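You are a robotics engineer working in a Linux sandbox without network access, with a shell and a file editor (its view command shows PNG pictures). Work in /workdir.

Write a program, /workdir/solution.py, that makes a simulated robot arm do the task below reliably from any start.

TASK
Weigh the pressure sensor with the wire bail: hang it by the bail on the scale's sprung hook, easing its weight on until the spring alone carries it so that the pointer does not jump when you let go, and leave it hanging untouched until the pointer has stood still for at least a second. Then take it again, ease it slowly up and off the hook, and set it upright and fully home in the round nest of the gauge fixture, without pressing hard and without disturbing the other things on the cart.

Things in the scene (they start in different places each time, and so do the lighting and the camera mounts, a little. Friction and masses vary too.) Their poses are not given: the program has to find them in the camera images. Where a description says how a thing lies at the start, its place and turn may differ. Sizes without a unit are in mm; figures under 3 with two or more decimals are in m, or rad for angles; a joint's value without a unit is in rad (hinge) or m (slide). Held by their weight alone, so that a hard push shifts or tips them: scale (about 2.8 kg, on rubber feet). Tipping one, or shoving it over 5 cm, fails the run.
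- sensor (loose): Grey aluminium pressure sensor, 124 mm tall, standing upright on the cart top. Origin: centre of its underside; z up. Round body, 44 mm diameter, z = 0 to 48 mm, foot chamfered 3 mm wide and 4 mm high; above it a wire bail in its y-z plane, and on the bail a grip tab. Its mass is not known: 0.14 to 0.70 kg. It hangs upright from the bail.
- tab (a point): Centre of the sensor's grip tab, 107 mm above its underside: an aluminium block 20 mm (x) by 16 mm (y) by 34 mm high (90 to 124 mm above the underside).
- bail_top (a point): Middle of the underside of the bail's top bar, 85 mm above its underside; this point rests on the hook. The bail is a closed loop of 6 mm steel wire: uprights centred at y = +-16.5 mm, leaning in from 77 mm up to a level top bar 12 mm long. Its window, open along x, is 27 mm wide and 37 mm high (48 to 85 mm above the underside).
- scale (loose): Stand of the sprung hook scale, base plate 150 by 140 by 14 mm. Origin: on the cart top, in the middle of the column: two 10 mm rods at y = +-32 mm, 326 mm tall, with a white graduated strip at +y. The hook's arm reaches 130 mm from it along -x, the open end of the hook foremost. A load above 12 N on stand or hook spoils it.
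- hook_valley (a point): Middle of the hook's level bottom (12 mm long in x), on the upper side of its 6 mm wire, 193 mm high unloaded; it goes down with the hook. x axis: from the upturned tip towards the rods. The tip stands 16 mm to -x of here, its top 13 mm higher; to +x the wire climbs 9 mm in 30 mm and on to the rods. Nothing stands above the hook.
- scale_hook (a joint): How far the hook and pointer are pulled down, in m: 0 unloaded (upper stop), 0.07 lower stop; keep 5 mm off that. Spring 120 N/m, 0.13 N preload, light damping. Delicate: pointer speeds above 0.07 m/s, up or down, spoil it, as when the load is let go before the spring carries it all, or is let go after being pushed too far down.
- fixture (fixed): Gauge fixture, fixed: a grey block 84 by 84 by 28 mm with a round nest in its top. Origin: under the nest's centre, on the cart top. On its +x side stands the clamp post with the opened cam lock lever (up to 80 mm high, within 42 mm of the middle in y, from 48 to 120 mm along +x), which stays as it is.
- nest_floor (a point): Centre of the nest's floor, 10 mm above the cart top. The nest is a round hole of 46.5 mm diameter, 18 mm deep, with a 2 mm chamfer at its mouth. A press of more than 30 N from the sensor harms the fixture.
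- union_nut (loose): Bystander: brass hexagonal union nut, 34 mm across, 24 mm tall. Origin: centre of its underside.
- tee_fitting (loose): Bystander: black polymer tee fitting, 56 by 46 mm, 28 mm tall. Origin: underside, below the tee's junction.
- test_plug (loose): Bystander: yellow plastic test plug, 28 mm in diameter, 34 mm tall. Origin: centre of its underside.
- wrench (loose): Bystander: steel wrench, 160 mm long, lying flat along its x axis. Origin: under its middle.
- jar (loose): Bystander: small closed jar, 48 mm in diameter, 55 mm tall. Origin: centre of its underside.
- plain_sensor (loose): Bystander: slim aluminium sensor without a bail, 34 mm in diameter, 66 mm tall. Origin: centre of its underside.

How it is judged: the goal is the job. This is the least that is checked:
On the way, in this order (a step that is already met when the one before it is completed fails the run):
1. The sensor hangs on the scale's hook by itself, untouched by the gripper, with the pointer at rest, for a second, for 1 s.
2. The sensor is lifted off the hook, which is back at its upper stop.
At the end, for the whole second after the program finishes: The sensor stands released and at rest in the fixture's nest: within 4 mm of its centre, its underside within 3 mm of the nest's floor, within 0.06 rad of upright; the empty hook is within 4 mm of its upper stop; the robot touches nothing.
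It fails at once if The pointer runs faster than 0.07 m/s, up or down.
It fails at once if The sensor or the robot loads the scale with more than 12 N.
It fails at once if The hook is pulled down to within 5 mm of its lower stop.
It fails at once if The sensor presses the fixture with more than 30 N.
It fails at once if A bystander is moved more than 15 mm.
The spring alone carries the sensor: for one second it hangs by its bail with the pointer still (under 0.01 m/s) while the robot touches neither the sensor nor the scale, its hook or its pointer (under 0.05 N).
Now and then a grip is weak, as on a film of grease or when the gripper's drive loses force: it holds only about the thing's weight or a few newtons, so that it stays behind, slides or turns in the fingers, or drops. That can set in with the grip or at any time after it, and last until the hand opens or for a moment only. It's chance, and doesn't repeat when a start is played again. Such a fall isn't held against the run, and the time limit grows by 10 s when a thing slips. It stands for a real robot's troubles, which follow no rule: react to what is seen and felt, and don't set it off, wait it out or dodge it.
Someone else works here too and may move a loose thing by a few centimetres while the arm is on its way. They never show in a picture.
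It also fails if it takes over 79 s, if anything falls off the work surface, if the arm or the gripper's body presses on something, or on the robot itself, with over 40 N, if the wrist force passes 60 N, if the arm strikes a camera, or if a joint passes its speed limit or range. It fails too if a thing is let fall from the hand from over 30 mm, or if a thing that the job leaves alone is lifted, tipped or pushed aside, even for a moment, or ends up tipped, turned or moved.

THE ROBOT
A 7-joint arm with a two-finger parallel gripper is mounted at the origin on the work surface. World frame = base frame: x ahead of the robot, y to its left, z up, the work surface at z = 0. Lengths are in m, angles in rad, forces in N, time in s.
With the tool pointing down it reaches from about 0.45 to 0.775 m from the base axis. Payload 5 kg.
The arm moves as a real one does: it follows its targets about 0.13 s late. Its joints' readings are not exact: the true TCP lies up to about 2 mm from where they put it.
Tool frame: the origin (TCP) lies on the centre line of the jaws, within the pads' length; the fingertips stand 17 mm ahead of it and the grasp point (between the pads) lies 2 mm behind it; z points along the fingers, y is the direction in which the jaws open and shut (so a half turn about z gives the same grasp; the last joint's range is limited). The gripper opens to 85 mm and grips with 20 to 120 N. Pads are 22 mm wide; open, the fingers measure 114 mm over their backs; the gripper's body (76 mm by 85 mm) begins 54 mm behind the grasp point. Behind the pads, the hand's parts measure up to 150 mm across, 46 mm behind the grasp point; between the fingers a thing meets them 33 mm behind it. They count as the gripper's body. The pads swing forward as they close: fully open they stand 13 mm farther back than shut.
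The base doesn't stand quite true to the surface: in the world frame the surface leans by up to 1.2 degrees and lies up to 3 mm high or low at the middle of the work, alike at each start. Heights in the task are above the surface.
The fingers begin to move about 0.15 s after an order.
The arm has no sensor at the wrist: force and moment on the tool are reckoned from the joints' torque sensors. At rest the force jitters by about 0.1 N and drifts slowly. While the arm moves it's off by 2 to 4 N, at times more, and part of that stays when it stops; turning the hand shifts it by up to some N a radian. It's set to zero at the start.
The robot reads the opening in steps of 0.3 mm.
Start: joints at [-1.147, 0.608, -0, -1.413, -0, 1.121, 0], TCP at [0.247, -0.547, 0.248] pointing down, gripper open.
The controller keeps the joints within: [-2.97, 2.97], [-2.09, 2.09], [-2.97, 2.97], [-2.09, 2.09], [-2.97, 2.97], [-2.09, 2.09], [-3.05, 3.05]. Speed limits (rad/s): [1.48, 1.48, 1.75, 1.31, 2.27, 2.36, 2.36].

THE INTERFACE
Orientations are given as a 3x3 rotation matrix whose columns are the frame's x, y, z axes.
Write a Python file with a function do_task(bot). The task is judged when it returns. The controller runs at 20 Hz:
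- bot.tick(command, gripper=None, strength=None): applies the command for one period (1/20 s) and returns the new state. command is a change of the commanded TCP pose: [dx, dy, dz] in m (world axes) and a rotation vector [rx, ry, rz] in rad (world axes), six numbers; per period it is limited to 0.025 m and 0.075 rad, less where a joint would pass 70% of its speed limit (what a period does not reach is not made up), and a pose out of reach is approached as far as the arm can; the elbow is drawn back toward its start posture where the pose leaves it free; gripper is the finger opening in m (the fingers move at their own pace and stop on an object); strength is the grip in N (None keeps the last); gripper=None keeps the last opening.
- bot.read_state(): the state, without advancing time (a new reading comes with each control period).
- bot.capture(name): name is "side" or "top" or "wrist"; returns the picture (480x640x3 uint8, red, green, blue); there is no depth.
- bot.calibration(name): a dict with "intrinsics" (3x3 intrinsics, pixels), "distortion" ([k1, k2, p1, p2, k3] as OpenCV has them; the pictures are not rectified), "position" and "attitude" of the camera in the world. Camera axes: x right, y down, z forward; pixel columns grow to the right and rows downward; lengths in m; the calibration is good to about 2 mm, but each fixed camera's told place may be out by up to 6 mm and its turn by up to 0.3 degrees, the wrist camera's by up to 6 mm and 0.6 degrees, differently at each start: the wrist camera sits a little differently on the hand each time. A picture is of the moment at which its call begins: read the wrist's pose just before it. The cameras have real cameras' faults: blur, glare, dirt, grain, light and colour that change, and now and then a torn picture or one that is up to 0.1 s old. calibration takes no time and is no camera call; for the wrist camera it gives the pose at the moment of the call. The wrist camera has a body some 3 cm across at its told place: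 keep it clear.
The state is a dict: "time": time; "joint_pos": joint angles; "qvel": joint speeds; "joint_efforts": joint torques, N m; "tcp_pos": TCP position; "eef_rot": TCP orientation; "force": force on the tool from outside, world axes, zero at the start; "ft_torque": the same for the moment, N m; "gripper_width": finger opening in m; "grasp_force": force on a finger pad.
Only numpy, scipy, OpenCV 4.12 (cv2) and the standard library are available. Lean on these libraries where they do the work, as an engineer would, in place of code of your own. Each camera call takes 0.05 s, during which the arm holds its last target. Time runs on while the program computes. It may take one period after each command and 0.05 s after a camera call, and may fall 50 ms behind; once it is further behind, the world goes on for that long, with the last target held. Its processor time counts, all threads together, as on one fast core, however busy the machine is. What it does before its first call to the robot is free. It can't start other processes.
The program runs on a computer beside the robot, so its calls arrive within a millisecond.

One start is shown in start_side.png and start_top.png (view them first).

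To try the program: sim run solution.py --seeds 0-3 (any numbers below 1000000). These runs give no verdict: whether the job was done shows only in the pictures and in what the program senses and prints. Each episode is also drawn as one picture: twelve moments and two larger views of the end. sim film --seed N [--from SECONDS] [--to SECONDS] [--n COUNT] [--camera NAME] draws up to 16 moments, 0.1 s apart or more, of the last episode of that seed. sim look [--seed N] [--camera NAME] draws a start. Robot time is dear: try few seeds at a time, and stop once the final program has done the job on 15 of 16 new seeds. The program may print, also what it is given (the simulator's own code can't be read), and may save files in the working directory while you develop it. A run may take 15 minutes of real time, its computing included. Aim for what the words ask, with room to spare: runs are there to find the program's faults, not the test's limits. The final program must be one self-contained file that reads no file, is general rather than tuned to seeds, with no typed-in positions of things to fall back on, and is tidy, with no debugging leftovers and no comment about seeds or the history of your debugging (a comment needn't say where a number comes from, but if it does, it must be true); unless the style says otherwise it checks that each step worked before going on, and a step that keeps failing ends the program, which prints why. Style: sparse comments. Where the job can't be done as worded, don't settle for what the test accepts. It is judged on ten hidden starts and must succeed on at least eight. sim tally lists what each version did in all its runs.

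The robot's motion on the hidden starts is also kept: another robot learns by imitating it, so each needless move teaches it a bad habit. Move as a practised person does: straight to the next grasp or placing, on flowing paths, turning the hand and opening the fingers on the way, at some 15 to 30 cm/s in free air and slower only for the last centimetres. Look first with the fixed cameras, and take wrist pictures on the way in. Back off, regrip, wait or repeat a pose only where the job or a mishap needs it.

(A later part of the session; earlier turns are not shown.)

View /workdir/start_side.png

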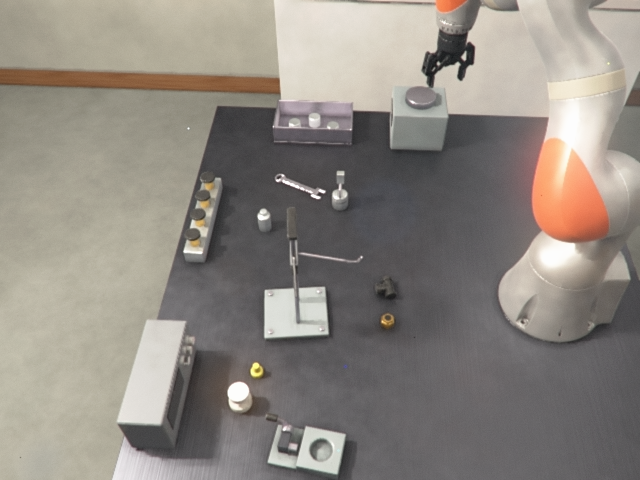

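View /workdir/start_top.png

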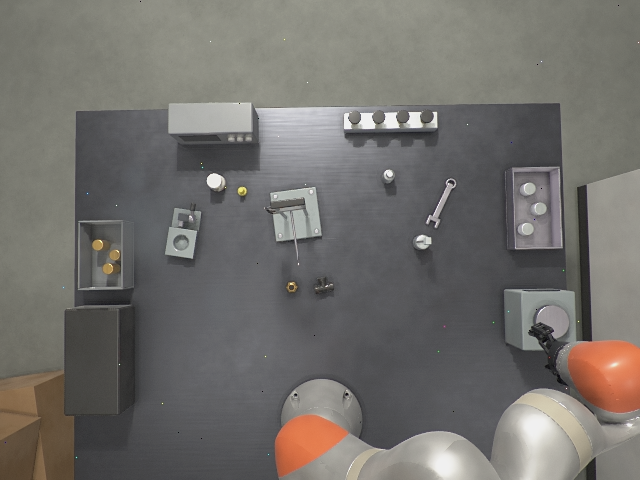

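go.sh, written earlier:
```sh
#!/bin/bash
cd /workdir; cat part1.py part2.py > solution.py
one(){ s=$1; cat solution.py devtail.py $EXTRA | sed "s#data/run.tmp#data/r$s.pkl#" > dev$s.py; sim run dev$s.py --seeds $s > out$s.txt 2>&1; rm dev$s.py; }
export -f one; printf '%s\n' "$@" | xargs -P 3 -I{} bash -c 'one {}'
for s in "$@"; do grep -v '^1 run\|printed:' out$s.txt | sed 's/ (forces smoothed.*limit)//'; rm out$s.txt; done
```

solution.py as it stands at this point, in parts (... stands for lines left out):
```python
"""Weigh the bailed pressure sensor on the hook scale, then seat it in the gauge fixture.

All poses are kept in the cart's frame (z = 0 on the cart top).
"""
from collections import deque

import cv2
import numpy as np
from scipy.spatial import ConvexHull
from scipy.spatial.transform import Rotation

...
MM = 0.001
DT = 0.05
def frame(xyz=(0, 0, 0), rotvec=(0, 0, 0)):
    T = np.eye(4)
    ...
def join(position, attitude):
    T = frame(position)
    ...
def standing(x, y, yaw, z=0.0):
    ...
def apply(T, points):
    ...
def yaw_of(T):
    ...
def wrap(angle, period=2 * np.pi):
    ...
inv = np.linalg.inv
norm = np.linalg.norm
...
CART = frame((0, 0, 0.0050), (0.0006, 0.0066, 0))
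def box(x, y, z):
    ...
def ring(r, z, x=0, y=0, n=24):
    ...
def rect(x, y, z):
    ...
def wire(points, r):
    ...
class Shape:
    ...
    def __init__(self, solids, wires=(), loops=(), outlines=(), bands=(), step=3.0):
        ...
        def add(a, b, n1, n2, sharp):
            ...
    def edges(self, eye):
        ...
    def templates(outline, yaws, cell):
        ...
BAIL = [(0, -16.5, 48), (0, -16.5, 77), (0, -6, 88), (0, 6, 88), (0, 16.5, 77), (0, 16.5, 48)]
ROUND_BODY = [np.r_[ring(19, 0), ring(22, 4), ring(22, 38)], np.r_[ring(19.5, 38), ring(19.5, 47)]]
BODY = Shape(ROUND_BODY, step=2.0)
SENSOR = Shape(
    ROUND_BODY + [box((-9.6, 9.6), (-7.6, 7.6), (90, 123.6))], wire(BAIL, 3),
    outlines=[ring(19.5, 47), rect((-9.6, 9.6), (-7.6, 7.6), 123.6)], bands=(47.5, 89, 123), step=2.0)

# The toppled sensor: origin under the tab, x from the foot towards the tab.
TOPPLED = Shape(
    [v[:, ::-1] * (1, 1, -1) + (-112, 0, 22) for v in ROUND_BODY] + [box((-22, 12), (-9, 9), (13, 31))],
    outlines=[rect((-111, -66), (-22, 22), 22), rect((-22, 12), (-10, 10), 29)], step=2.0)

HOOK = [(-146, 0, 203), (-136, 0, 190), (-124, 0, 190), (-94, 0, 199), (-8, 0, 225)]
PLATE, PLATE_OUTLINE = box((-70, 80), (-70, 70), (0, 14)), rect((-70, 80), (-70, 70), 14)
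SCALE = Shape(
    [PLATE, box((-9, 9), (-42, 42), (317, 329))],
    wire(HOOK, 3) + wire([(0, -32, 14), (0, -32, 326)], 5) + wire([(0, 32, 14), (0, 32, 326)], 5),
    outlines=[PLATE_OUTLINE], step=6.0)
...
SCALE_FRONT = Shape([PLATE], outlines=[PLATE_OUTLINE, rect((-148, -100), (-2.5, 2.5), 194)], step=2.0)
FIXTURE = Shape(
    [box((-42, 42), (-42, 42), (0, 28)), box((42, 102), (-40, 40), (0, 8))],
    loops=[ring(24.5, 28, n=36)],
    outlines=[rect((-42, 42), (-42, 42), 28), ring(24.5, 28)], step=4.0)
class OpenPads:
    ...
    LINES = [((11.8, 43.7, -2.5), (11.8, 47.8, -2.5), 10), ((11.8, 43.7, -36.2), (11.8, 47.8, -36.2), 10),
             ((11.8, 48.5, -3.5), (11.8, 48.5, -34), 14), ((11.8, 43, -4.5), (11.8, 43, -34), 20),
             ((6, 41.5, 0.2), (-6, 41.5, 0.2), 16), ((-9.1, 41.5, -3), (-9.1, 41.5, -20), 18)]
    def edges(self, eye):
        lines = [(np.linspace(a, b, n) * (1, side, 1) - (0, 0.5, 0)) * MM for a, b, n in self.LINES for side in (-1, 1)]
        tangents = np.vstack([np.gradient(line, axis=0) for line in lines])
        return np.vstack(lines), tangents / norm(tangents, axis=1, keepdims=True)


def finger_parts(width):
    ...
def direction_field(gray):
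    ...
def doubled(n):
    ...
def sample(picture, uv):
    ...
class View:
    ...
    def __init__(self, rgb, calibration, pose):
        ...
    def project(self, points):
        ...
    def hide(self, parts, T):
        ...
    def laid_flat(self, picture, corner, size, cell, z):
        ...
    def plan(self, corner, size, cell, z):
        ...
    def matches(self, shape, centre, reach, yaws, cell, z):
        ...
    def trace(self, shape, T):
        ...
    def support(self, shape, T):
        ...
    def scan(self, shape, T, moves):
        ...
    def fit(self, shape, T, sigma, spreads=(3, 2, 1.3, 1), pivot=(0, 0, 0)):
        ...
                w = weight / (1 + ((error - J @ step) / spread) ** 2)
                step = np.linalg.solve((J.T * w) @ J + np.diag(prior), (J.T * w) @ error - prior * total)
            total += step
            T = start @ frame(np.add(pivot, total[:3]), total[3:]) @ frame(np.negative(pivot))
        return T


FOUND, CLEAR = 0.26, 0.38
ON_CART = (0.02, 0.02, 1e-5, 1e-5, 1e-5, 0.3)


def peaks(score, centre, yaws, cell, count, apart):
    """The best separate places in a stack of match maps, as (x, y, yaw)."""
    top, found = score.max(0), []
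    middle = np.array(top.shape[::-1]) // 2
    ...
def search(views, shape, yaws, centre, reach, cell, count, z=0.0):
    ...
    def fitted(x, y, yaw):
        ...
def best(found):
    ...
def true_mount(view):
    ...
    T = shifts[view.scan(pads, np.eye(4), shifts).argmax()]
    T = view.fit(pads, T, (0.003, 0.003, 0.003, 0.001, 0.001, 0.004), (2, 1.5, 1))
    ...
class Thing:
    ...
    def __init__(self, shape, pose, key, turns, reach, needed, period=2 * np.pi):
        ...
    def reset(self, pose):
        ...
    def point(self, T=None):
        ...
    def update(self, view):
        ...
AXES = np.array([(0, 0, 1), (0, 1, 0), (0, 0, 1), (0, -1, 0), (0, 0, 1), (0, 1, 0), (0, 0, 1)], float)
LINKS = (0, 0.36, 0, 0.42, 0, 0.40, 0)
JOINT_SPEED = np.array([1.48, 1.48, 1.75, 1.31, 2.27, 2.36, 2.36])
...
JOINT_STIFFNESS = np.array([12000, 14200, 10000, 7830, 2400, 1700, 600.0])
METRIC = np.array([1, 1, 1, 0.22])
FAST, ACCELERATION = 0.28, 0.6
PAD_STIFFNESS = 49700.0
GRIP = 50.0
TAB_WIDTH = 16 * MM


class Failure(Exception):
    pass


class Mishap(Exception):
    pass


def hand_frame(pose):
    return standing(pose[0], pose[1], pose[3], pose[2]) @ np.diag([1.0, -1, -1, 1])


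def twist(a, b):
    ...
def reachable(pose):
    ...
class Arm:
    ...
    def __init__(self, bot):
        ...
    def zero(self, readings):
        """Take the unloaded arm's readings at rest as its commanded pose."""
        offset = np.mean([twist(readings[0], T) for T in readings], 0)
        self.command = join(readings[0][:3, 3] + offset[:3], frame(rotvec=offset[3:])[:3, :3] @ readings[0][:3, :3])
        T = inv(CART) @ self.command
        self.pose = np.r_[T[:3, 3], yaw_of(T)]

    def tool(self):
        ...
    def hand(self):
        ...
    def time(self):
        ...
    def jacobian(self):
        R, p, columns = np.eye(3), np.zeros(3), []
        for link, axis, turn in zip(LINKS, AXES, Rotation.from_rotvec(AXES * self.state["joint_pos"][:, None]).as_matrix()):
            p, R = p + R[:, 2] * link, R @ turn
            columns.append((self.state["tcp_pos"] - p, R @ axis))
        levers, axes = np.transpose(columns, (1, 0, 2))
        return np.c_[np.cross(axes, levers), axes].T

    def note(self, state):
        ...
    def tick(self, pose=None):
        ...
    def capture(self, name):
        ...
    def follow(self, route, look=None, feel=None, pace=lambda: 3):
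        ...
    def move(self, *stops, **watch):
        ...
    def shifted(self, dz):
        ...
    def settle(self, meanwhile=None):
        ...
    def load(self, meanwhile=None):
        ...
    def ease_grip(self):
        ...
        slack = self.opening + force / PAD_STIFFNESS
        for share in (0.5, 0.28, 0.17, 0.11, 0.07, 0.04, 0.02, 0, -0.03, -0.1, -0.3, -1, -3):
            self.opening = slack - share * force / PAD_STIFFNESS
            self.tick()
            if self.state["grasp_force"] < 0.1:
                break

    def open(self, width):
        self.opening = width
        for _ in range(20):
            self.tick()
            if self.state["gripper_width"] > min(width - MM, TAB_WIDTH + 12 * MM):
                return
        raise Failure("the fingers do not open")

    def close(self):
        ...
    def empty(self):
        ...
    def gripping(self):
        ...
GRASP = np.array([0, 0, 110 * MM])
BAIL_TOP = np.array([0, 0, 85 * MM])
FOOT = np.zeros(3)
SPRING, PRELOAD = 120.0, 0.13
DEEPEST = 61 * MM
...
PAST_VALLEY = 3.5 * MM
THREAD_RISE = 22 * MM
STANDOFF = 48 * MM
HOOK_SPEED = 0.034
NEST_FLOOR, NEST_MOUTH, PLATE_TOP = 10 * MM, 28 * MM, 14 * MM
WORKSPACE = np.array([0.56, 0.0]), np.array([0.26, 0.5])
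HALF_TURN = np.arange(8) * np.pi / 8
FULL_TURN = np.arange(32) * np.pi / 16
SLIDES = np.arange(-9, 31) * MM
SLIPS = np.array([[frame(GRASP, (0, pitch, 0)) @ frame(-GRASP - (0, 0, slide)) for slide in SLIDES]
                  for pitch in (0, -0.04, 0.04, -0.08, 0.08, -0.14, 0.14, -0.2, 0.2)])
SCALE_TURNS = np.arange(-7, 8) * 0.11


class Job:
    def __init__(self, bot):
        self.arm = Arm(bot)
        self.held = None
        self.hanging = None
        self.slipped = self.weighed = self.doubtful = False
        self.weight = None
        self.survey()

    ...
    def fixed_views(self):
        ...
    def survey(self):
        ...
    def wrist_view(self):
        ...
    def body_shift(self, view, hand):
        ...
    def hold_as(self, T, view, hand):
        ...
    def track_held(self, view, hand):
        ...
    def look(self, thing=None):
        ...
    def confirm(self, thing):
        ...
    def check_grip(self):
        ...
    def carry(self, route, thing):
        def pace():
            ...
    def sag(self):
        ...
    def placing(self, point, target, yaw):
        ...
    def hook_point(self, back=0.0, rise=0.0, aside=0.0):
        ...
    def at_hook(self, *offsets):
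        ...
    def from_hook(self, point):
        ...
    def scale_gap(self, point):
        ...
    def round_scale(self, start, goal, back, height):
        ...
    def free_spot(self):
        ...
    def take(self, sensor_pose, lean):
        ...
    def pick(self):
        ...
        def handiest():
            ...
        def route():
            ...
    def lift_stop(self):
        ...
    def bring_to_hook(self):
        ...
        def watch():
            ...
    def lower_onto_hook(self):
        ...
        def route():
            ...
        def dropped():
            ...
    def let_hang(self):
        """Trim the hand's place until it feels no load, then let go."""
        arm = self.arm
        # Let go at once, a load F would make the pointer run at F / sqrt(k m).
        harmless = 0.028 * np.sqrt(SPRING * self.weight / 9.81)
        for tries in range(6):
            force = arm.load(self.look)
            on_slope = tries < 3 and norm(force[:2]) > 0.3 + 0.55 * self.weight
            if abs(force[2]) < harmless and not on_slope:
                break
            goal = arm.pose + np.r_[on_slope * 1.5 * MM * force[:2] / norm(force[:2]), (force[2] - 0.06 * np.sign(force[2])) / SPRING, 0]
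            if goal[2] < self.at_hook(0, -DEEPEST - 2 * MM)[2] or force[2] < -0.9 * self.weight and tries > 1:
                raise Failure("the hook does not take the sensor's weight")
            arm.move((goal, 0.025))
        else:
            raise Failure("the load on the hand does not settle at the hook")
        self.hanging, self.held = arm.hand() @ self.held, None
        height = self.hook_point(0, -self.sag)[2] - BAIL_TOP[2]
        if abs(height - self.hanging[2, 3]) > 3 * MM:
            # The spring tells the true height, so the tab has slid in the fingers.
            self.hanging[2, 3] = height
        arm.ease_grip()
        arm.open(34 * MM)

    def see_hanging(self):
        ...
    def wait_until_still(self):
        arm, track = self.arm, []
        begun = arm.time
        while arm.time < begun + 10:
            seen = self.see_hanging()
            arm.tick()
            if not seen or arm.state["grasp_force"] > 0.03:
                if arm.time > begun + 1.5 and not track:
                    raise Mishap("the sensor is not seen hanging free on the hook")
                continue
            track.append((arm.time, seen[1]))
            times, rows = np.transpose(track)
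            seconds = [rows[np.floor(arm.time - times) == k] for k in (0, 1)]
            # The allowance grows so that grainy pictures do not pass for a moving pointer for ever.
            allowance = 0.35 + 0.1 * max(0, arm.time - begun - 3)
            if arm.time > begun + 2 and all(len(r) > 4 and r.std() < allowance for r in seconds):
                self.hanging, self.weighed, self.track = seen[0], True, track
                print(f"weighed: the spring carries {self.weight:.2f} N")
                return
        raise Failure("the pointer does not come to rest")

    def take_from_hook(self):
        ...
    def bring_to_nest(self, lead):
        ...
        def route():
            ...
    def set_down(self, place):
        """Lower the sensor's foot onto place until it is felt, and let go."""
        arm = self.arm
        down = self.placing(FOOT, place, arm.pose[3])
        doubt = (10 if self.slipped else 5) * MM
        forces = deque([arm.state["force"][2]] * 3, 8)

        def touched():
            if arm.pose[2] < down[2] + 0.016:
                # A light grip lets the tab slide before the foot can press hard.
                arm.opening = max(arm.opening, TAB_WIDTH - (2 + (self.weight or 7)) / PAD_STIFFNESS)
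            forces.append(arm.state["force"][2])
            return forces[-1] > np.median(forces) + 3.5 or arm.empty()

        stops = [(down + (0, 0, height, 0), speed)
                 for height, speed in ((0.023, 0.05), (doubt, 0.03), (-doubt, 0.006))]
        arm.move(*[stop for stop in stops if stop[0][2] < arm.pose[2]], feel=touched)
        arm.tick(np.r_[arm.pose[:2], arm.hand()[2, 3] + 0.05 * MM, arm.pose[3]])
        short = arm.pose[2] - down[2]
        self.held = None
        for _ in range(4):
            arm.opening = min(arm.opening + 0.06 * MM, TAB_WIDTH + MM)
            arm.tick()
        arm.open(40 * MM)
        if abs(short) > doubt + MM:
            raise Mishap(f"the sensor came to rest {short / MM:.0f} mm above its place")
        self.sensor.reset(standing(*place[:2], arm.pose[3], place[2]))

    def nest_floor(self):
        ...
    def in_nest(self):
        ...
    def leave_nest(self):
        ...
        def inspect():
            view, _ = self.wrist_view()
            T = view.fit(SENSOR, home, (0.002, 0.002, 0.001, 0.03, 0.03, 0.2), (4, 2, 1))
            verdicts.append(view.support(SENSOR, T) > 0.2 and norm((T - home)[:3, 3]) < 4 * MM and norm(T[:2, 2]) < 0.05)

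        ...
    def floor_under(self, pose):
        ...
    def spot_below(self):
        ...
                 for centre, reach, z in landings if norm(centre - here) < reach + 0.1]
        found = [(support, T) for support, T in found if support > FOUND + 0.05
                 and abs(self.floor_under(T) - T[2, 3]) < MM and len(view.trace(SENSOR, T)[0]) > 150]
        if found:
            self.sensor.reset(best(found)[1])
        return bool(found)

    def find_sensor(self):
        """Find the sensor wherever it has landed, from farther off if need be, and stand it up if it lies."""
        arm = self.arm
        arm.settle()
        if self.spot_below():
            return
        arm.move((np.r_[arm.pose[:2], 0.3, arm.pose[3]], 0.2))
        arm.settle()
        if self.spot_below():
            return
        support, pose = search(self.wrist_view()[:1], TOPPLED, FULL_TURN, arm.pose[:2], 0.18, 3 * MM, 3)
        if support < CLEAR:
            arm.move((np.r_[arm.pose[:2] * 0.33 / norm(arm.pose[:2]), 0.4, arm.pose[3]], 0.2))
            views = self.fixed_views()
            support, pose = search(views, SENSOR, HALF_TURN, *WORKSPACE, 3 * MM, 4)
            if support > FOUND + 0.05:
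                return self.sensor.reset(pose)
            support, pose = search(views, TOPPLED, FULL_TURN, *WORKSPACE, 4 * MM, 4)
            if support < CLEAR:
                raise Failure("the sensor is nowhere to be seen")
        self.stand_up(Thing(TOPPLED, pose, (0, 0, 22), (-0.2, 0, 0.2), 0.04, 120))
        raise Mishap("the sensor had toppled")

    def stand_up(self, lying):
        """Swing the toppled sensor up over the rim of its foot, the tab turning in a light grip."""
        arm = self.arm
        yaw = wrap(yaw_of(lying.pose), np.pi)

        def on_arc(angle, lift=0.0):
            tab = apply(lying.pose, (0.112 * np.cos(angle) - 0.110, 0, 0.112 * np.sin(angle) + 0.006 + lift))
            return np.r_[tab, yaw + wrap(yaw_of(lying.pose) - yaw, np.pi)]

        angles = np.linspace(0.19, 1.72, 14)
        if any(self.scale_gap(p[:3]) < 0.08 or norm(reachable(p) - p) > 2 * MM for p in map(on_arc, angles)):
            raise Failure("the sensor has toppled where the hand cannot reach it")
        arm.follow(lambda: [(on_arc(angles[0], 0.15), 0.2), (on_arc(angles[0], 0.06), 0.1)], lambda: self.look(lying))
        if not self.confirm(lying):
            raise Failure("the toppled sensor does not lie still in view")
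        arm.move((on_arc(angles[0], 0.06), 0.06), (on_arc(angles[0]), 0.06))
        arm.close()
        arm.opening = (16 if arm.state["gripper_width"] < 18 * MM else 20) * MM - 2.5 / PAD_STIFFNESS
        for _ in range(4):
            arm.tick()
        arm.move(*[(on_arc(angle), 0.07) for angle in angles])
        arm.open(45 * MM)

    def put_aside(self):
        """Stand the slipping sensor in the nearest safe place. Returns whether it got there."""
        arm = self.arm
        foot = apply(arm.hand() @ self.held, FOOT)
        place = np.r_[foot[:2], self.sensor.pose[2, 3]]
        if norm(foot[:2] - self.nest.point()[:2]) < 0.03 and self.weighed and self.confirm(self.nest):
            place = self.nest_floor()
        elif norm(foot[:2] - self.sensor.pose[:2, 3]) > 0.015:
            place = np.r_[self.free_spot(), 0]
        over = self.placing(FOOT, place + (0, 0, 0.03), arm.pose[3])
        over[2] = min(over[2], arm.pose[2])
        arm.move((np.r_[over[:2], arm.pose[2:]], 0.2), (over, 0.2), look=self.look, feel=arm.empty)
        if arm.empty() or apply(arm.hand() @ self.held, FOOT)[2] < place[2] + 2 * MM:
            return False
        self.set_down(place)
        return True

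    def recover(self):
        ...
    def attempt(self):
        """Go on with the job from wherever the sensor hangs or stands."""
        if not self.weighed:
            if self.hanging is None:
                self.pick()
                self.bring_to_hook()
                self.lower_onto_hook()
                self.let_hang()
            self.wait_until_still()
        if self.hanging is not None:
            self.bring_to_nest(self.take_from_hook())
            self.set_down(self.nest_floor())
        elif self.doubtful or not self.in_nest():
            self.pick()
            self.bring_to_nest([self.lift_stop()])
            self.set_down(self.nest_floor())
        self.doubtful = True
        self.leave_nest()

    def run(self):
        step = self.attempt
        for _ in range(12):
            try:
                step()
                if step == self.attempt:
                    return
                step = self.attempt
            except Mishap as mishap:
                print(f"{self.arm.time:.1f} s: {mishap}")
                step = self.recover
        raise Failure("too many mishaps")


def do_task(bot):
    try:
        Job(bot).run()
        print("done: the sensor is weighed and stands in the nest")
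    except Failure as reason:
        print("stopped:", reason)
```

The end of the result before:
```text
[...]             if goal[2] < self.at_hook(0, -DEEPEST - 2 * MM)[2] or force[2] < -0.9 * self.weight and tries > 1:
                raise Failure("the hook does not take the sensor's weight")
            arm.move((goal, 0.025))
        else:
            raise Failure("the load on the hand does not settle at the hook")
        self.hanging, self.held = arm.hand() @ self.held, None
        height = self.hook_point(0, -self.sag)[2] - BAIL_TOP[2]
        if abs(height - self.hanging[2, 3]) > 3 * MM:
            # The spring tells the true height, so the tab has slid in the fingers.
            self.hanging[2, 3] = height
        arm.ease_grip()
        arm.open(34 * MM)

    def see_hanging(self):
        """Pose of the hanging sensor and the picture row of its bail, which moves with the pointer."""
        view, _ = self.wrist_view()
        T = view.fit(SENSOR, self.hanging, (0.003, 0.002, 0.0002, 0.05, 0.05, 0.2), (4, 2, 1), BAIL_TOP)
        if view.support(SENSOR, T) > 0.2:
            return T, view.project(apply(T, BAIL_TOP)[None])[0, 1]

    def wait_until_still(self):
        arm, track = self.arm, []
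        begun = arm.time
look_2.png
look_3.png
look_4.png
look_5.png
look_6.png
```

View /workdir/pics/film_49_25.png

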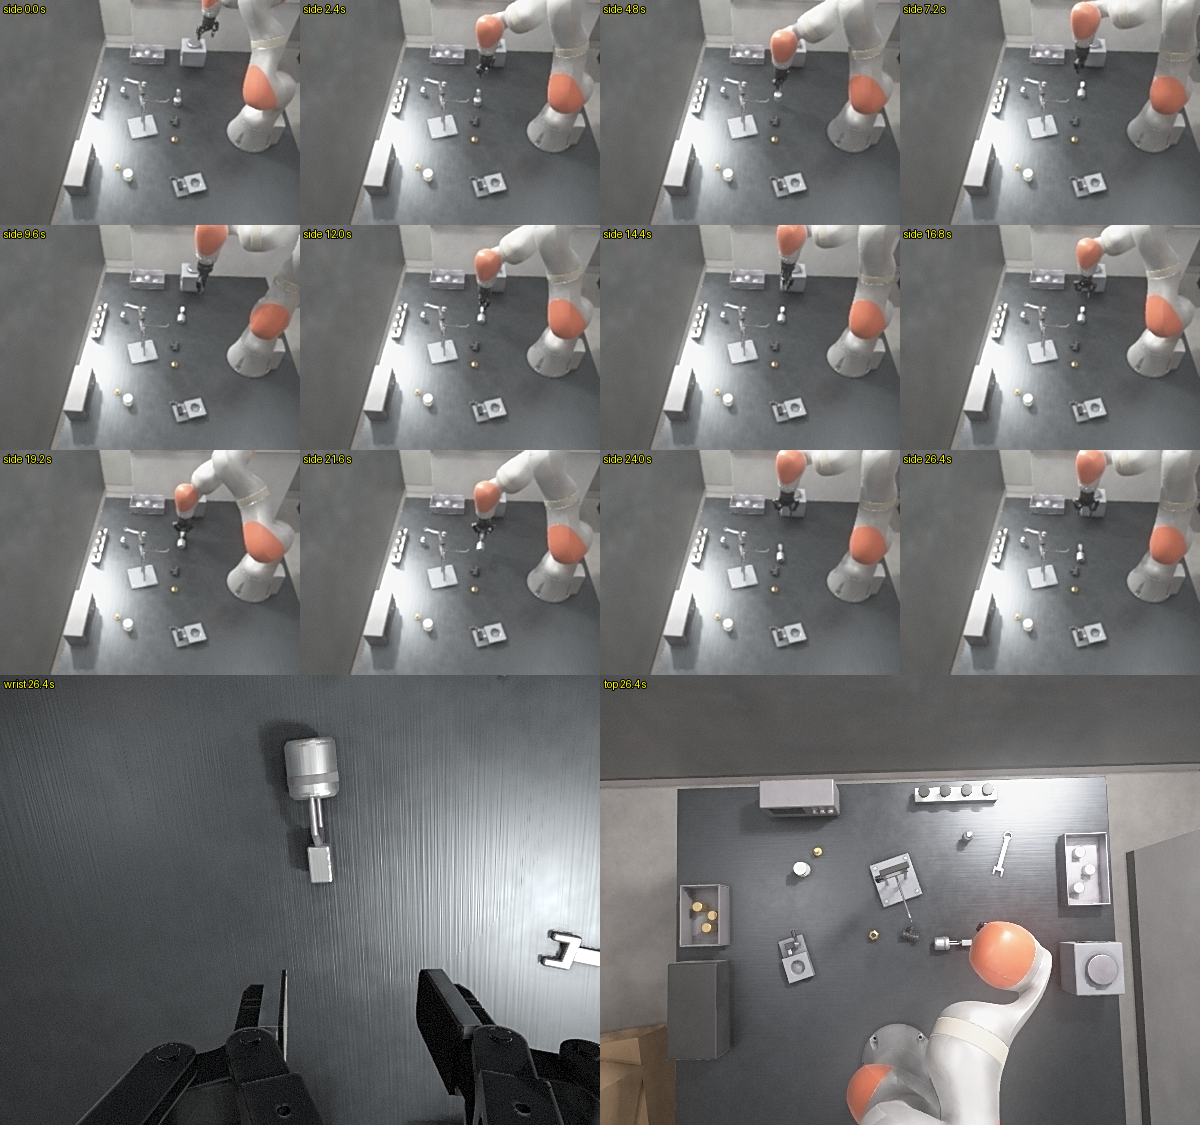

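```bash
cd /workdir; sim film --seed 25 --from 18.5 --to 23 --n 16 --camera wrist; sim film --seed 25 --from 18.5 --to 23 --n 16 --camera side
```

```text
picture: /workdir/pics/part_0_25.png
picture: /workdir/pics/part_1_25.png
```

View /workdir/pics/part_0_25.png

View /workdir/pics/part_1_25.png

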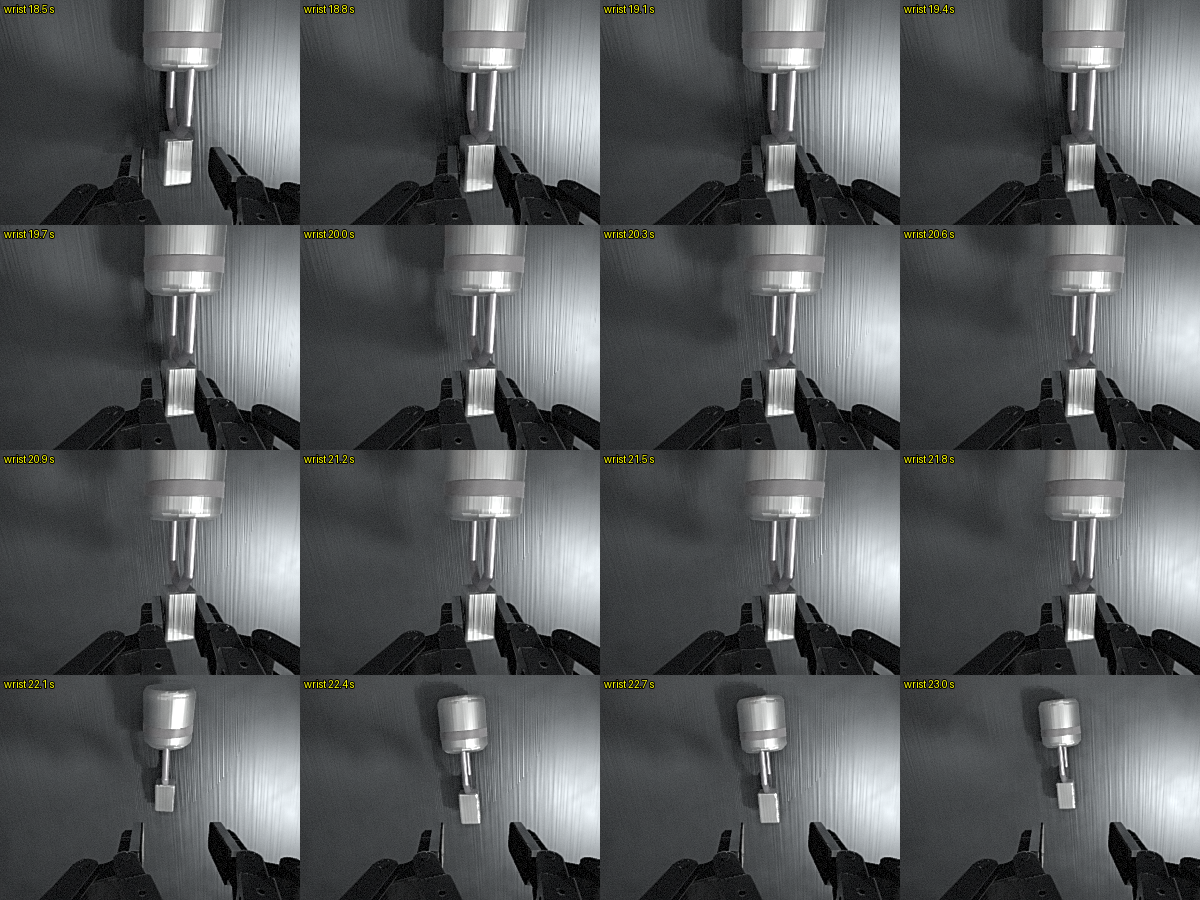

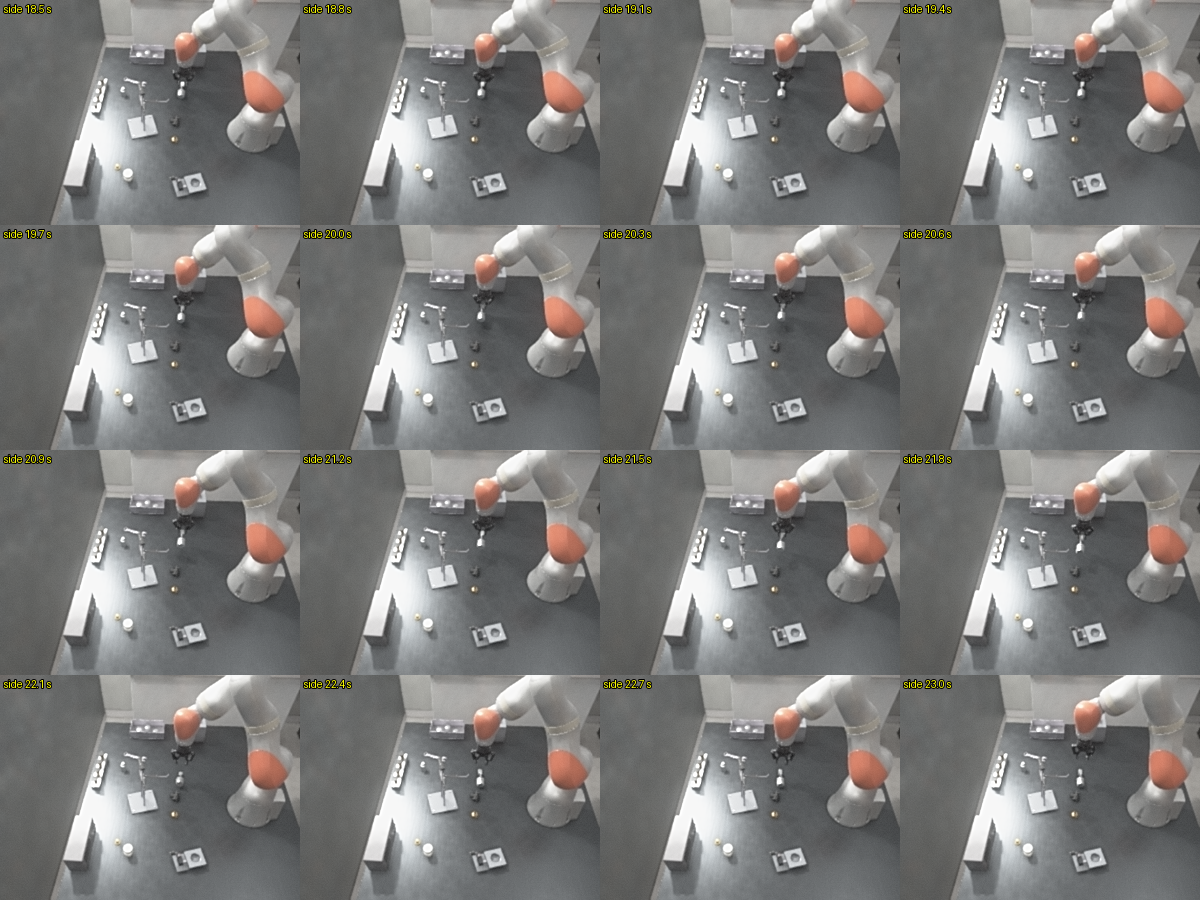

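```bash
cd /workdir; python3 -c "
import pickle,numpy as np
L,P,E,X=pickle.load(open('data/r25.pkl','rb'))
print(E)
for r in L:
  if 18.4<r['time']<22.1 and (r['time']<20 or round(r['time']*20)%4==0): print('%.2f g %.2f w %.2f f %.2f'%(r['time'],r['g']*1e3,r['gripper_width']*1e3,r['grasp_force']),np.round(r['force'],1),np.round(r['pose'],3))
"
```

```text
['0.86 pick', '3.46 take', 'held [ 0.23  0.01  0.11  0.14  0.06 -0.09]', '4.26 bring_to_hook', '5.01 recover', '5.26 find_sensor', '8.85 pick', '12.50 recover', '12.62 find_sensor', '14.68 stand_up', '22.02 recover', '22.07 find_sensor', '24.61 stand_up']
18.42 g 45.00 w 44.89 f 0.00 [-2.2 -0.6  1.8] [ 0.373 -0.354  0.032  1.472]
18.47 g 45.00 w 44.89 f 0.00 [-1.4  0.6  1.5] [ 0.373 -0.354  0.029  1.472]
18.52 g 45.00 w 44.89 f 0.00 [-0.2  0.4  2.3] [ 0.373 -0.354  0.027  1.472]
18.57 g 21.00 w 44.89 f 0.00 [-1.   0.2  1.3] [ 0.373 -0.354  0.027  1.472]
18.62 g 21.00 w 44.89 f 0.00 [-0.3 -0.   1.3] [ 0.373 -0.354  0.027  1.472]
18.67 g 21.00 w 44.89 f 0.00 [ 0.3 -0.   1.4] [ 0.373 -0.354  0.027  1.472]
18.72 g 21.00 w 38.98 f 0.00 [1.1 0.5 1.2] [ 0.373 -0.354  0.027  1.472]
18.77 g 21.00 w 31.67 f 0.00 [0.8 0.1 1.5] [ 0.373 -0.354  0.027  1.472]
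18.82 g 21.00 w 24.36 f 0.58 [-0.1  0.   2.1] [ 0.373 -0.354  0.027  1.472]
18.87 g 19.80 w 21.58 f 17.61 [ 0.5 -0.   1.9] [ 0.373 -0.354  0.027  1.472]
18.92 g 18.60 w 21.23 f 18.17 [ 0.6 -0.2  2. ] [ 0.373 -0.354  0.027  1.472]
18.97 g 17.40 w 21.23 f 18.18 [ 0.2 -0.2  2. ] [ 0.373 -0.354  0.027  1.472]
19.02 g 16.20 w 20.53 f 35.94 [ 0.5 -0.1  2.1] [ 0.373 -0.354  0.027  1.472]
19.07 g 15.00 w 20.18 f 48.79 [ 0.4 -0.2  2.6] [ 0.373 -0.354  0.027  1.472]
19.12 g 19.95 w 20.18 f 48.79 [ 0.2 -0.2  2.5] [ 0.373 -0.354  0.027  1.472]
19.17 g 19.95 w 20.18 f 48.79 [ 0.3 -0.1  2.4] [ 0.373 -0.354  0.027  1.472]
19.22 g 19.95 w 20.18 f 48.79 [ 0.2 -0.2  2.5] [ 0.373 -0.354  0.027  1.472]
19.27 g 19.95 w 20.18 f 47.03 [ 0.4 -0.2  2.5] [ 0.373 -0.354  0.027  1.472]
19.32 g 19.95 w 20.18 f 46.71 [ 0.7 -0.4  2.1] [ 0.373 -0.353  0.029  1.472]
19.37 g 19.95 w 20.18 f 46.64 [ 0.5 -0.5 -0.2] [ 0.373 -0.352  0.032  1.472]
19.42 g 19.95 w 20.18 f 46.44 [-1.4 -0.2 -1.7] [ 0.373 -0.351  0.035  1.472]
19.47 g 19.95 w 20.18 f 46.10 [-0.4 -0.2 -3.4] [ 0.373 -0.35   0.038  1.472]
19.52 g 19.95 w 20.18 f 45.66 [-0.   0.8 -5. ] [ 0.373 -0.349  0.042  1.472]
19.57 g 19.95 w 20.18 f 45.71 [-0.3  0.6 -4.2] [ 0.373 -0.348  0.045  1.472]
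19.62 g 19.95 w 20.18 f 45.82 [-0.7  1.1 -2.9] [ 0.373 -0.347  0.048  1.472]
19.67 g 19.95 w 20.18 f 45.80 [-0.4  1.4 -3.6] [ 0.374 -0.345  0.051  1.472]
19.72 g 19.95 w 20.18 f 45.77 [-0.3  1.2 -4. ] [ 0.374 -0.344  0.054  1.472]
19.77 g 19.95 w 20.18 f 45.78 [-1.5  2.1 -3.6] [ 0.374 -0.342  0.058  1.472]
19.82 g 19.95 w 20.18 f 45.78 [-0.7  1.8 -3.5] [ 0.374 -0.341  0.061  1.472]
19.87 g 19.95 w 20.18 f 45.78 [-1.7  2.3 -3.9] [ 0.374 -0.339  0.064  1.472]
19.92 g 19.95 w 20.18 f 45.78 [-0.2  0.4 -3.7] [ 0.374 -0.337  0.067  1.472]
19.97 g 19.95 w 20.18 f 45.78 [-1.8  0.2 -4.9] [ 0.375 -0.335  0.069  1.472]
20.02 g 19.95 w 20.18 f 45.78 [-0.5 -0.6 -4.3] [ 0.375 -0.333  0.072  1.472]
20.22 g 19.95 w 20.18 f 45.78 [ 0.8  0.8 -3.8] [ 0.376 -0.324  0.083  1.472]
20.42 g 19.95 w 20.18 f 45.78 [-0.5  0.1 -1.9] [ 0.377 -0.314  0.092  1.472]
20.62 g 19.95 w 20.18 f 45.78 [-1.1  0.6 -2.1] [ 0.378 -0.302  0.101  1.472]
20.82 g 19.95 w 20.18 f 45.78 [ 0.5 -0.1 -3. ] [ 0.379 -0.29   0.107  1.472]
21.02 g 19.95 w 20.18 f 45.78 [-0.   0.3 -1.7] [ 0.38  -0.277  0.112  1.472]
21.22 g 19.95 w 20.18 f 45.78 [-0.5 -0.  -2.9] [ 0.382 -0.264  0.116  1.472]
21.42 g 19.95 w 20.18 f 45.78 [ 0.7  0.2 -3.2] [ 0.383 -0.25   0.117  1.472]
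21.62 g 19.95 w 20.18 f 45.78 [-0.   0.8 -3.8] [ 0.384 -0.236  0.117  1.472]
21.82 g 45.00 w 20.18 f 45.78 [-1.7  1.6 -2.9] [ 0.385 -0.228  0.117  1.472]
22.02 g 45.00 w 33.41 f 0.00 [-0.2 -0.2  1.1] [ 0.385 -0.228  0.117  1.472]
```

```bash
cd /workdir; python3 - <<'E'
s=open('part2.py').read()
s=s.replace('''    def open(self, width):
''','''    def hold_lightly(self, force):
        """Bring the pads' force down to force. Returns whether it got there."""
        self.opening = self.state["gripper_width"]
        for _ in range(10):
            for _ in range(6):
                self.tick()
            excess = self.state["grasp_force"] - force
            if abs(excess) < 0.4 * force:
                return True
            self.opening += excess / PAD_STIFFNESS
        return False

    def open(self, width):
''')
s=s.replace('''        arm.opening = (16 if arm.state["gripper_width"] < 18 * MM else 20) * MM - 2.5 / PAD_STIFFNESS
        for _ in range(4):
            arm.tick()
        arm.move(*[(on_arc(angle), 0.07) for angle in angles])
''','''        if arm.hold_lightly(2.0):
            arm.move(*[(on_arc(angle), 0.07) for angle in angles], feel=arm.empty)
''')
open('part2.py','w').write(s)
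E
EXTRA=fault.py ./go.sh 25
```

```text
seed 25: stopped at 79.00 s: out of time (79.0 s, 7.66 s of it while the program computed)
  peaks: {'wrist_N': 6.46, 'joint_speed': 0.44}
    5.0 s: the sensor slipped
    15.9 s: the sensor had toppled
    28.4 s: the sensor had toppled
    40.8 s: the sensor had toppled
    53.2 s: the sensor had toppled
    65.6 s: the sensor had toppled
    74.7 s: the sensor is not where it was seen
    0.87 pick | 3.47 take | held [-0.11 -0.06  0.1   0.1   0.01 -0.03] | 4.27 bring_to_hook | 5.02 recover | 5.27 find_sensor | 7.52 stand_up | 15.91 recover | 15.96 find_sensor | 20.16 stand_up | 28.37 recover | 28.42 find_sensor | 32.58 stand_up | 40.79 recover | 40.84 find_sensor | 45.00 stand_up | 53.17 recover | 53.23 find_sensor | 57.42 stand_up | 65.63 recover | 65.68 find_sensor | 69.86 pick | 74.68 recover | 74.82 find_sensor | 77.02 stand_up
seed 25 drawn, picture: /workdir/pics/film_52_25.png
```

```bash
cd /workdir; python3 -c "
import pickle,numpy as np
L,P,E,X=pickle.load(open('data/r25.pkl','rb'))
for r in L:
  if 10.<r['time']<16 and (round(r['time']*20)%3==0): print('%.2f g %.3f w %.2f f %.2f'%(r['time'],r['g']*1e3,r['gripper_width']*1e3,r['grasp_force']),np.round(r['force'],1),np.round(r['pose'],3))
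"; sim film --seed 25 --from 11 --to 16.5 --n 12 --camera wrist
```

```text
10.21 g 45.000 w 44.89 f 0.00 [-0.2  0.5  3.6] [ 0.349 -0.35   0.161  1.307]
10.36 g 45.000 w 44.89 f 0.00 [-0.8  0.8  2.9] [ 0.349 -0.351  0.149  1.318]
10.51 g 45.000 w 44.89 f 0.00 [-1.7 -0.   1.5] [ 0.348 -0.351  0.134  1.318]
10.81 g 45.000 w 44.89 f 0.00 [-0.7  1.8  4.2] [ 0.348 -0.351  0.102  1.314]
10.96 g 45.000 w 44.89 f 0.00 [-1.5  1.8  2.1] [ 0.349 -0.351  0.09   1.313]
11.11 g 45.000 w 44.89 f 0.00 [-0.3  1.1  0.6] [ 0.349 -0.35   0.087  1.314]
11.26 g 45.000 w 44.89 f 0.00 [-1.5  1.6  3.2] [ 0.349 -0.35   0.08   1.314]
11.41 g 45.000 w 44.89 f 0.00 [-0.4  0.8  3. ] [ 0.349 -0.35   0.071  1.314]
11.56 g 45.000 w 44.89 f 0.00 [0.6 0.1 3.2] [ 0.349 -0.35   0.062  1.314]
11.71 g 45.000 w 44.89 f 0.00 [1.1 0.6 2.4] [ 0.349 -0.35   0.053  1.314]
11.86 g 45.000 w 44.89 f 0.00 [-1.1  2.   1.8] [ 0.349 -0.35   0.044  1.314]
12.01 g 45.000 w 44.89 f 0.00 [-2.5 -0.6  0.9] [ 0.349 -0.35   0.035  1.314]
12.16 g 45.000 w 44.89 f 0.00 [0.3 1.4 1. ] [ 0.349 -0.35   0.027  1.314]
12.31 g 21.000 w 44.89 f 0.00 [-1.2  0.4  0.5] [ 0.349 -0.35   0.027  1.314]
12.46 g 21.000 w 24.36 f 0.01 [-0.5 -0.2  1.5] [ 0.349 -0.35   0.027  1.314]
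12.61 g 17.400 w 21.23 f 17.07 [-0.1 -0.1  1.9] [ 0.349 -0.35   0.027  1.314]
12.76 g 19.836 w 19.84 f 48.70 [-0.3 -0.   2.5] [ 0.349 -0.35   0.027  1.314]
12.91 g 19.836 w 20.18 f 47.82 [-0.3  0.   2.5] [ 0.349 -0.35   0.027  1.314]
13.06 g 20.755 w 20.18 f 47.66 [-0.2  0.   2.3] [ 0.349 -0.35   0.027  1.314]
13.21 g 20.755 w 20.88 f 27.63 [-0.4 -0.2  2.1] [ 0.349 -0.35   0.027  1.314]
13.36 g 21.261 w 20.88 f 27.17 [-0.4 -0.1  2. ] [ 0.349 -0.35   0.027  1.314]
13.51 g 21.261 w 21.23 f 17.70 [-0.4 -0.1  2. ] [ 0.349 -0.35   0.027  1.314]
13.66 g 21.572 w 21.23 f 17.46 [-0.2  0.2  2. ] [ 0.349 -0.35   0.027  1.314]
13.81 g 21.572 w 21.58 f 12.32 [-0.5  0.2  2. ] [ 0.349 -0.35   0.027  1.314]
13.96 g 21.777 w 21.58 f 12.19 [-0.7  0.3  1.8] [ 0.349 -0.35   0.027  1.314]
14.11 g 21.777 w 21.92 f 9.14 [-0.9  0.1  1.9] [ 0.349 -0.35   0.027  1.314]
14.26 g 21.919 w 21.92 f 9.06 [-0.5  0.5  1.8] [ 0.349 -0.35   0.027  1.314]
14.41 g 21.919 w 21.92 f 7.11 [-0.9  0.3  1.7] [ 0.349 -0.35   0.027  1.314]
14.56 g 22.021 w 21.92 f 7.07 [-0.8  0.3  1.9] [ 0.349 -0.35   0.027  1.314]
14.71 g 22.021 w 21.92 f 5.77 [-0.7  0.3  1.8] [ 0.349 -0.35   0.027  1.314]
14.86 g 22.096 w 21.92 f 5.74 [-0.8  0.5  1.7] [ 0.349 -0.35   0.027  1.314]
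15.01 g 22.096 w 22.27 f 4.83 [-0.8  0.6  1.9] [ 0.349 -0.35   0.027  1.314]
15.16 g 22.153 w 22.27 f 4.82 [-0.7  0.7  1.8] [ 0.349 -0.35   0.027  1.314]
15.31 g 22.153 w 22.27 f 4.17 [-0.6  0.6  1.8] [ 0.349 -0.35   0.027  1.314]
15.46 g 22.196 w 22.27 f 4.16 [-0.9  0.5  1.7] [ 0.349 -0.35   0.027  1.314]
15.61 g 22.196 w 22.27 f 3.68 [-0.8  0.5  1.8] [ 0.349 -0.35   0.027  1.314]
15.76 g 45.000 w 22.27 f 3.68 [-0.7  0.6  1.6] [ 0.349 -0.35   0.027  1.314]
15.91 g 45.000 w 28.19 f 0.00 [-0.4  0.6  1.2] [ 0.349 -0.35   0.027  1.314]
picture: /workdir/pics/part_2_25.png
```

```bash
cd /workdir; python3 - <<'E'
s=open('part2.py').read()
a=s.index('    def hold_lightly'); b=s.index('    def open(self, width)')
s=s[:a]+'''    def hold_lightly(self, force):
        """Bring the pads' force down to force. Returns whether it got there."""
        self.opening = self.state["gripper_width"]
        for _ in range(70):
            self.tick()
            if self.state["grasp_force"] < force:
                return not self.empty()
            self.opening += 0.2 * self.state["grasp_force"] / PAD_STIFFNESS
        return False

'''+s[b:]
s=s.replace('arm.hold_lightly(2.0)','arm.hold_lightly(3.5)')
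open('part2.py','w').write(s)
E
EXTRA=fault.py ./go.sh 25
```

```text
seed 25: stopped at 79.00 s: out of time (79.0 s, 7.11 s of it while the program computed)
  peaks: {'wrist_N': 6.47, 'joint_speed': 0.44}
    5.0 s: the sensor slipped
    14.8 s: the sensor had toppled
    26.5 s: the sensor had toppled
    38.3 s: the sensor had toppled
    50.1 s: the sensor had toppled
    61.9 s: the sensor had toppled
    73.7 s: the sensor had toppled
    0.85 pick | 3.40 take | held [ 0.16 -0.06  0.1   0.12  0.06 -0.08] | 4.20 bring_to_hook | 4.95 recover | 5.20 find_sensor | 7.45 stand_up | 14.78 recover | 14.83 find_sensor | 19.32 stand_up | 26.54 recover | 26.59 find_sensor | 31.11 stand_up | 38.34 recover | 38.39 find_sensor | 42.93 stand_up | 50.15 recover | 50.20 find_sensor | 54.68 stand_up | 61.90 recover | 61.95 find_sensor | 66.51 stand_up | 73.69 recover | 73.74 find_sensor | 78.24 stand_up
seed 25 drawn, picture: /workdir/pics/film_53_25.png
```

```bash
cd /workdir; python3 -c "
import pickle,numpy as np
L,P,E,X=pickle.load(open('data/r25.pkl','rb'))
for r in L:
  if 12.<r['time']<15 and (round(r['time']*20)%2==0): print('%.2f g %.3f w %.2f f %.2f'%(r['time'],r['g']*1e3,r['gripper_width']*1e3,r['grasp_force']),np.round(r['force'],1),np.round(r['pose'],3))
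"
```

```text
12.08 g 45.000 w 44.89 f 0.00 [-0.4  0.6 -0. ] [ 0.357 -0.352  0.027  1.327]
12.18 g 21.000 w 44.89 f 0.00 [0.3 1.9 0.1] [ 0.357 -0.352  0.027  1.327]
12.28 g 21.000 w 38.98 f 0.00 [-0.4  1.1  0.6] [ 0.357 -0.352  0.027  1.327]
12.38 g 21.000 w 24.36 f 0.56 [-0.9  0.7  1.1] [ 0.357 -0.352  0.027  1.327]
12.48 g 18.600 w 21.23 f 18.14 [-0.6  0.5  1.5] [ 0.357 -0.352  0.027  1.327]
12.58 g 16.200 w 20.53 f 35.89 [-0.7  0.4  1.7] [ 0.357 -0.352  0.027  1.327]
12.68 g 20.184 w 20.18 f 48.80 [-0.6  0.5  1.9] [ 0.357 -0.352  0.027  1.327]
12.78 g 20.577 w 20.18 f 48.80 [-0.5  0.4  1.8] [ 0.357 -0.352  0.027  1.327]
12.88 g 20.946 w 20.53 f 36.95 [-0.3  0.6  2. ] [ 0.357 -0.352  0.027  1.327]
12.98 g 21.226 w 20.88 f 28.53 [-0.2  0.6  1.7] [ 0.357 -0.352  0.027  1.327]
13.08 g 21.442 w 21.23 f 22.14 [-0.1  0.7  1.4] [ 0.357 -0.352  0.027  1.327]
13.18 g 21.610 w 21.58 f 17.59 [-0.1  0.6  1.3] [ 0.357 -0.352  0.027  1.327]
13.28 g 21.744 w 21.58 f 14.31 [0.  0.8 1.3] [ 0.357 -0.352  0.027  1.327]
13.38 g 21.854 w 21.58 f 11.87 [0.1 0.7 1.1] [ 0.357 -0.352  0.027  1.327]
13.48 g 21.946 w 21.92 f 10.01 [-0.1  0.7  1.2] [ 0.357 -0.352  0.027  1.327]
13.58 g 22.023 w 21.92 f 8.55 [0.2 0.7 1.1] [ 0.357 -0.352  0.027  1.327]
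13.68 g 22.090 w 21.92 f 7.38 [0.3 0.8 1.3] [ 0.357 -0.352  0.027  1.327]
13.78 g 22.147 w 21.92 f 6.43 [0.2 0.8 1.1] [ 0.357 -0.352  0.027  1.327]
13.88 g 22.197 w 22.27 f 5.64 [0.  0.9 1.1] [ 0.357 -0.352  0.027  1.327]
13.98 g 22.241 w 22.27 f 4.98 [-0.   0.8  1.1] [ 0.357 -0.352  0.027  1.327]
14.08 g 22.280 w 22.27 f 4.43 [-0.1  0.8  1.1] [ 0.357 -0.352  0.027  1.327]
14.18 g 22.315 w 22.27 f 3.96 [0. 1. 1.] [ 0.357 -0.352  0.027  1.327]
14.28 g 22.346 w 22.27 f 3.56 [-0.1  0.8  1.1] [ 0.357 -0.352  0.027  1.327]
14.38 g 22.360 w 22.27 f 3.21 [0.1 1.  0.7] [ 0.357 -0.352  0.029  1.327]
14.48 g 22.360 w 22.27 f 2.40 [-0.6 -0.3 -1.1] [ 0.358 -0.35   0.035  1.327]
14.58 g 22.360 w 22.27 f 0.00 [-1.7  0.7  0.6] [ 0.358 -0.348  0.042  1.327]
14.68 g 45.000 w 22.27 f 0.00 [-0.2  0.3  2.5] [ 0.358 -0.348  0.042  1.327]
14.78 g 45.000 w 28.19 f 0.00 [-0.2  1.5  1. ] [ 0.358 -0.348  0.042  1.327]
14.88 g 45.000 w 43.15 f 0.00 [-0.2  1.4  0.5] [ 0.358 -0.348  0.042  1.327]
14.98 g 45.000 w 44.89 f 0.00 [-0.3  1.5  0.7] [ 0.358 -0.348  0.042  1.327]
```

```bash
cd /workdir; python3 - <<'E'
s=open('part1.py').read()
a=s.index('# The toppled sensor'); b=s.index('HOOK = [')
s=s[:a]+s[b:]
s=s.replace('from collections import deque','from collections import Counter, deque')
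s=s.replace('''        lines = [(np.linspace(a, b, n) * (1, side, 1) - (0, 0.5, 0)) * MM for a, b, n in self.LINES for side in (-1, 1)]
''','''        lines = [(np.linspace(a, b, n) * (1, side, 1) - (0, 0.5, 0)) * MM
                 for a, b, n in self.LINES for side in (-1, 1)]
''')
s=s.replace('''FOUND, CLEAR = 0.26, 0.38
''','''# Support at which a pose is accepted, and at which no other is looked for.
FOUND, CLEAR = 0.26, 0.38
''')
open('part1.py','w').write(s)

s=open('part2.py').read()
a=s.index('    def hold_lightly'); b=s.index('    def open(self, width)')
s=s[:a]+s[b:]
a=s.index('    def find_sensor'); b=s.index('    def put_aside')
s=s[:a]+'''    def find_sensor(self):
        """Find the sensor wherever it has landed, from farther off if need be."""
        arm = self.arm
        arm.settle()
        if self.spot_below():
            return
        arm.move((np.r_[arm.pose[:2], 0.3, arm.pose[3]], 0.2))
        arm.settle()
        if self.spot_below():
            return
        arm.move((np.r_[arm.pose[:2] * 0.33 / norm(arm.pose[:2]), 0.4, arm.pose[3]], 0.2))
        support, pose = search(self.fixed_views(), SENSOR, HALF_TURN, *WORKSPACE, 3 * MM, 4)
        if support < FOUND + 0.05:
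            raise Failure("the sensor is nowhere seen standing; it may have toppled")
        self.sensor.reset(pose)

'''+s[b:]
s=s.replace('FULL_TURN = np.arange(32) * np.pi / 16\n','')
s=s.replace("self.hanging, self.weighed, self.track = seen[0], True, track","self.hanging, self.weighed = seen[0], True")
a=s.index('    def run(self)'); b=s.index('def do_task')
s=s[:a]+'''    def run(self):
        mishaps = Counter()
        while True:
            try:
                if mishaps:
                    self.recover()
                return self.attempt()
            except Mishap as mishap:
                print(f"{self.arm.time:.1f} s: {mishap}")
                mishaps[str(mishap)] += 1
                if mishaps[str(mishap)] > 2:
                    raise Failure(f"three times {mishap}")


'''+s[b:]
s=s.replace('''raise Mishap(f"the sensor came to rest {short / MM:.0f} mm above its place")''','''raise Mishap("the sensor did not come to rest at the expected height")''')
s=s.replace('''class Failure(Exception):
    pass''','''class Failure(Exception):
    """Ends the program."""''').replace('''class Mishap(Exception):
    pass''','''class Mishap(Exception):
    """The job can go on once the sensor has been found again."""''')
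s=s.replace('''        self.command = join(readings[0][:3, 3] + offset[:3], frame(rotvec=offset[3:])[:3, :3] @ readings[0][:3, :3])
''','''        turn = frame(rotvec=offset[3:])[:3, :3]
        self.command = join(readings[0][:3, 3] + offset[:3], turn @ readings[0][:3, :3])
''')
s=s.replace('''        for link, axis, turn in zip(LINKS, AXES, Rotation.from_rotvec(AXES * self.state["joint_pos"][:, None]).as_matrix()):
''','''        turns = Rotation.from_rotvec(AXES * self.state["joint_pos"][:, None]).as_matrix()
        for link, axis, turn in zip(LINKS, AXES, turns):
''')
s=s.replace('''            goal = arm.pose + np.r_[on_slope * 1.5 * MM * force[:2] / norm(force[:2]), (force[2] - 0.06 * np.sign(force[2])) / SPRING, 0]
''','''            aside = on_slope * 1.5 * MM * force[:2] / norm(force[:2])
            goal = arm.pose + np.r_[aside, (force[2] - 0.06 * np.sign(force[2])) / SPRING, 0]
''')
s=s.replace('''            verdicts.append(view.support(SENSOR, T) > 0.2 and norm((T - home)[:3, 3]) < 4 * MM and norm(T[:2, 2]) < 0.05)
''','''            placed = norm((T - home)[:3, 3]) < 4 * MM and norm(T[:2, 2]) < 0.05
            verdicts.append(placed and view.support(SENSOR, T) > 0.2)
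''')
s=s.replace("self.slipped = self.weighed = self.doubtful = False","self.slipped = self.weighed = self.inspected = False")
s=s.replace("elif self.doubtful or not self.in_nest():","elif self.inspected or not self.in_nest():").replace("self.doubtful = True","self.inspected = True")
open('part2.py','w').write(s)
E
cat part1.py part2.py > solution.py; awk 'length>120{print FILENAME": "FNR": "length}' solution.py; python3 -m pyflakes solution.py 2>&1 | head; grep -n '#' solution.py; python3 - <<'E'
import re,collections
s=open('/workdir/solution.py').read()
names=set(re.findall(r'def (\w+)',s))|set(re.findall(r'^([A-Z_]+)\b',s,re.M))|set(re.findall(r'self\.(\w+)',s))
print([n for n in names if len(re.findall(r'\b'+n+r'\b',s))<2])
E
```

```text
50:# The cart top in the base frame, found by touching it with the fingertips.
54:# ---------------------------------------------------------------- shapes (mm)
154:# From close by, glints hide the wire's true edges; the plate gives the hook's place more exactly.
190:# ---------------------------------------------------------------- vision
314:# Support at which a pose is accepted, and at which no other is looked for.
343:    # The sensor's tab is small and nearly square, so its outline says little about the yaw.
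408:# ---------------------------------------------------------------- arm
413:# N m/rad, fitted to how far the servos give under known presses.
489:            # Staying under the controller's own limits keeps self.command exact.
538:            # The periods on either side of a picture share the one it costs.
604:# ---------------------------------------------------------------- the job
611:# The tab would rest against the hook's upturned tip if the bail sat in the very middle of the valley.
634:    # ---- seeing
726:    # ---- planning
773:    # ---- steps
879:        # Let go at once, a load F would make the pointer run at F / sqrt(k m).
896:            # The spring tells the true height, so the tab has slid in the fingers.
921:            # The allowance grows so that grainy pictures do not pass for a moving pointer for ever.
970:                # A light grip lets the tab slide before the foot can press hard.
1010:    # ---- mishaps
['do_task']
```

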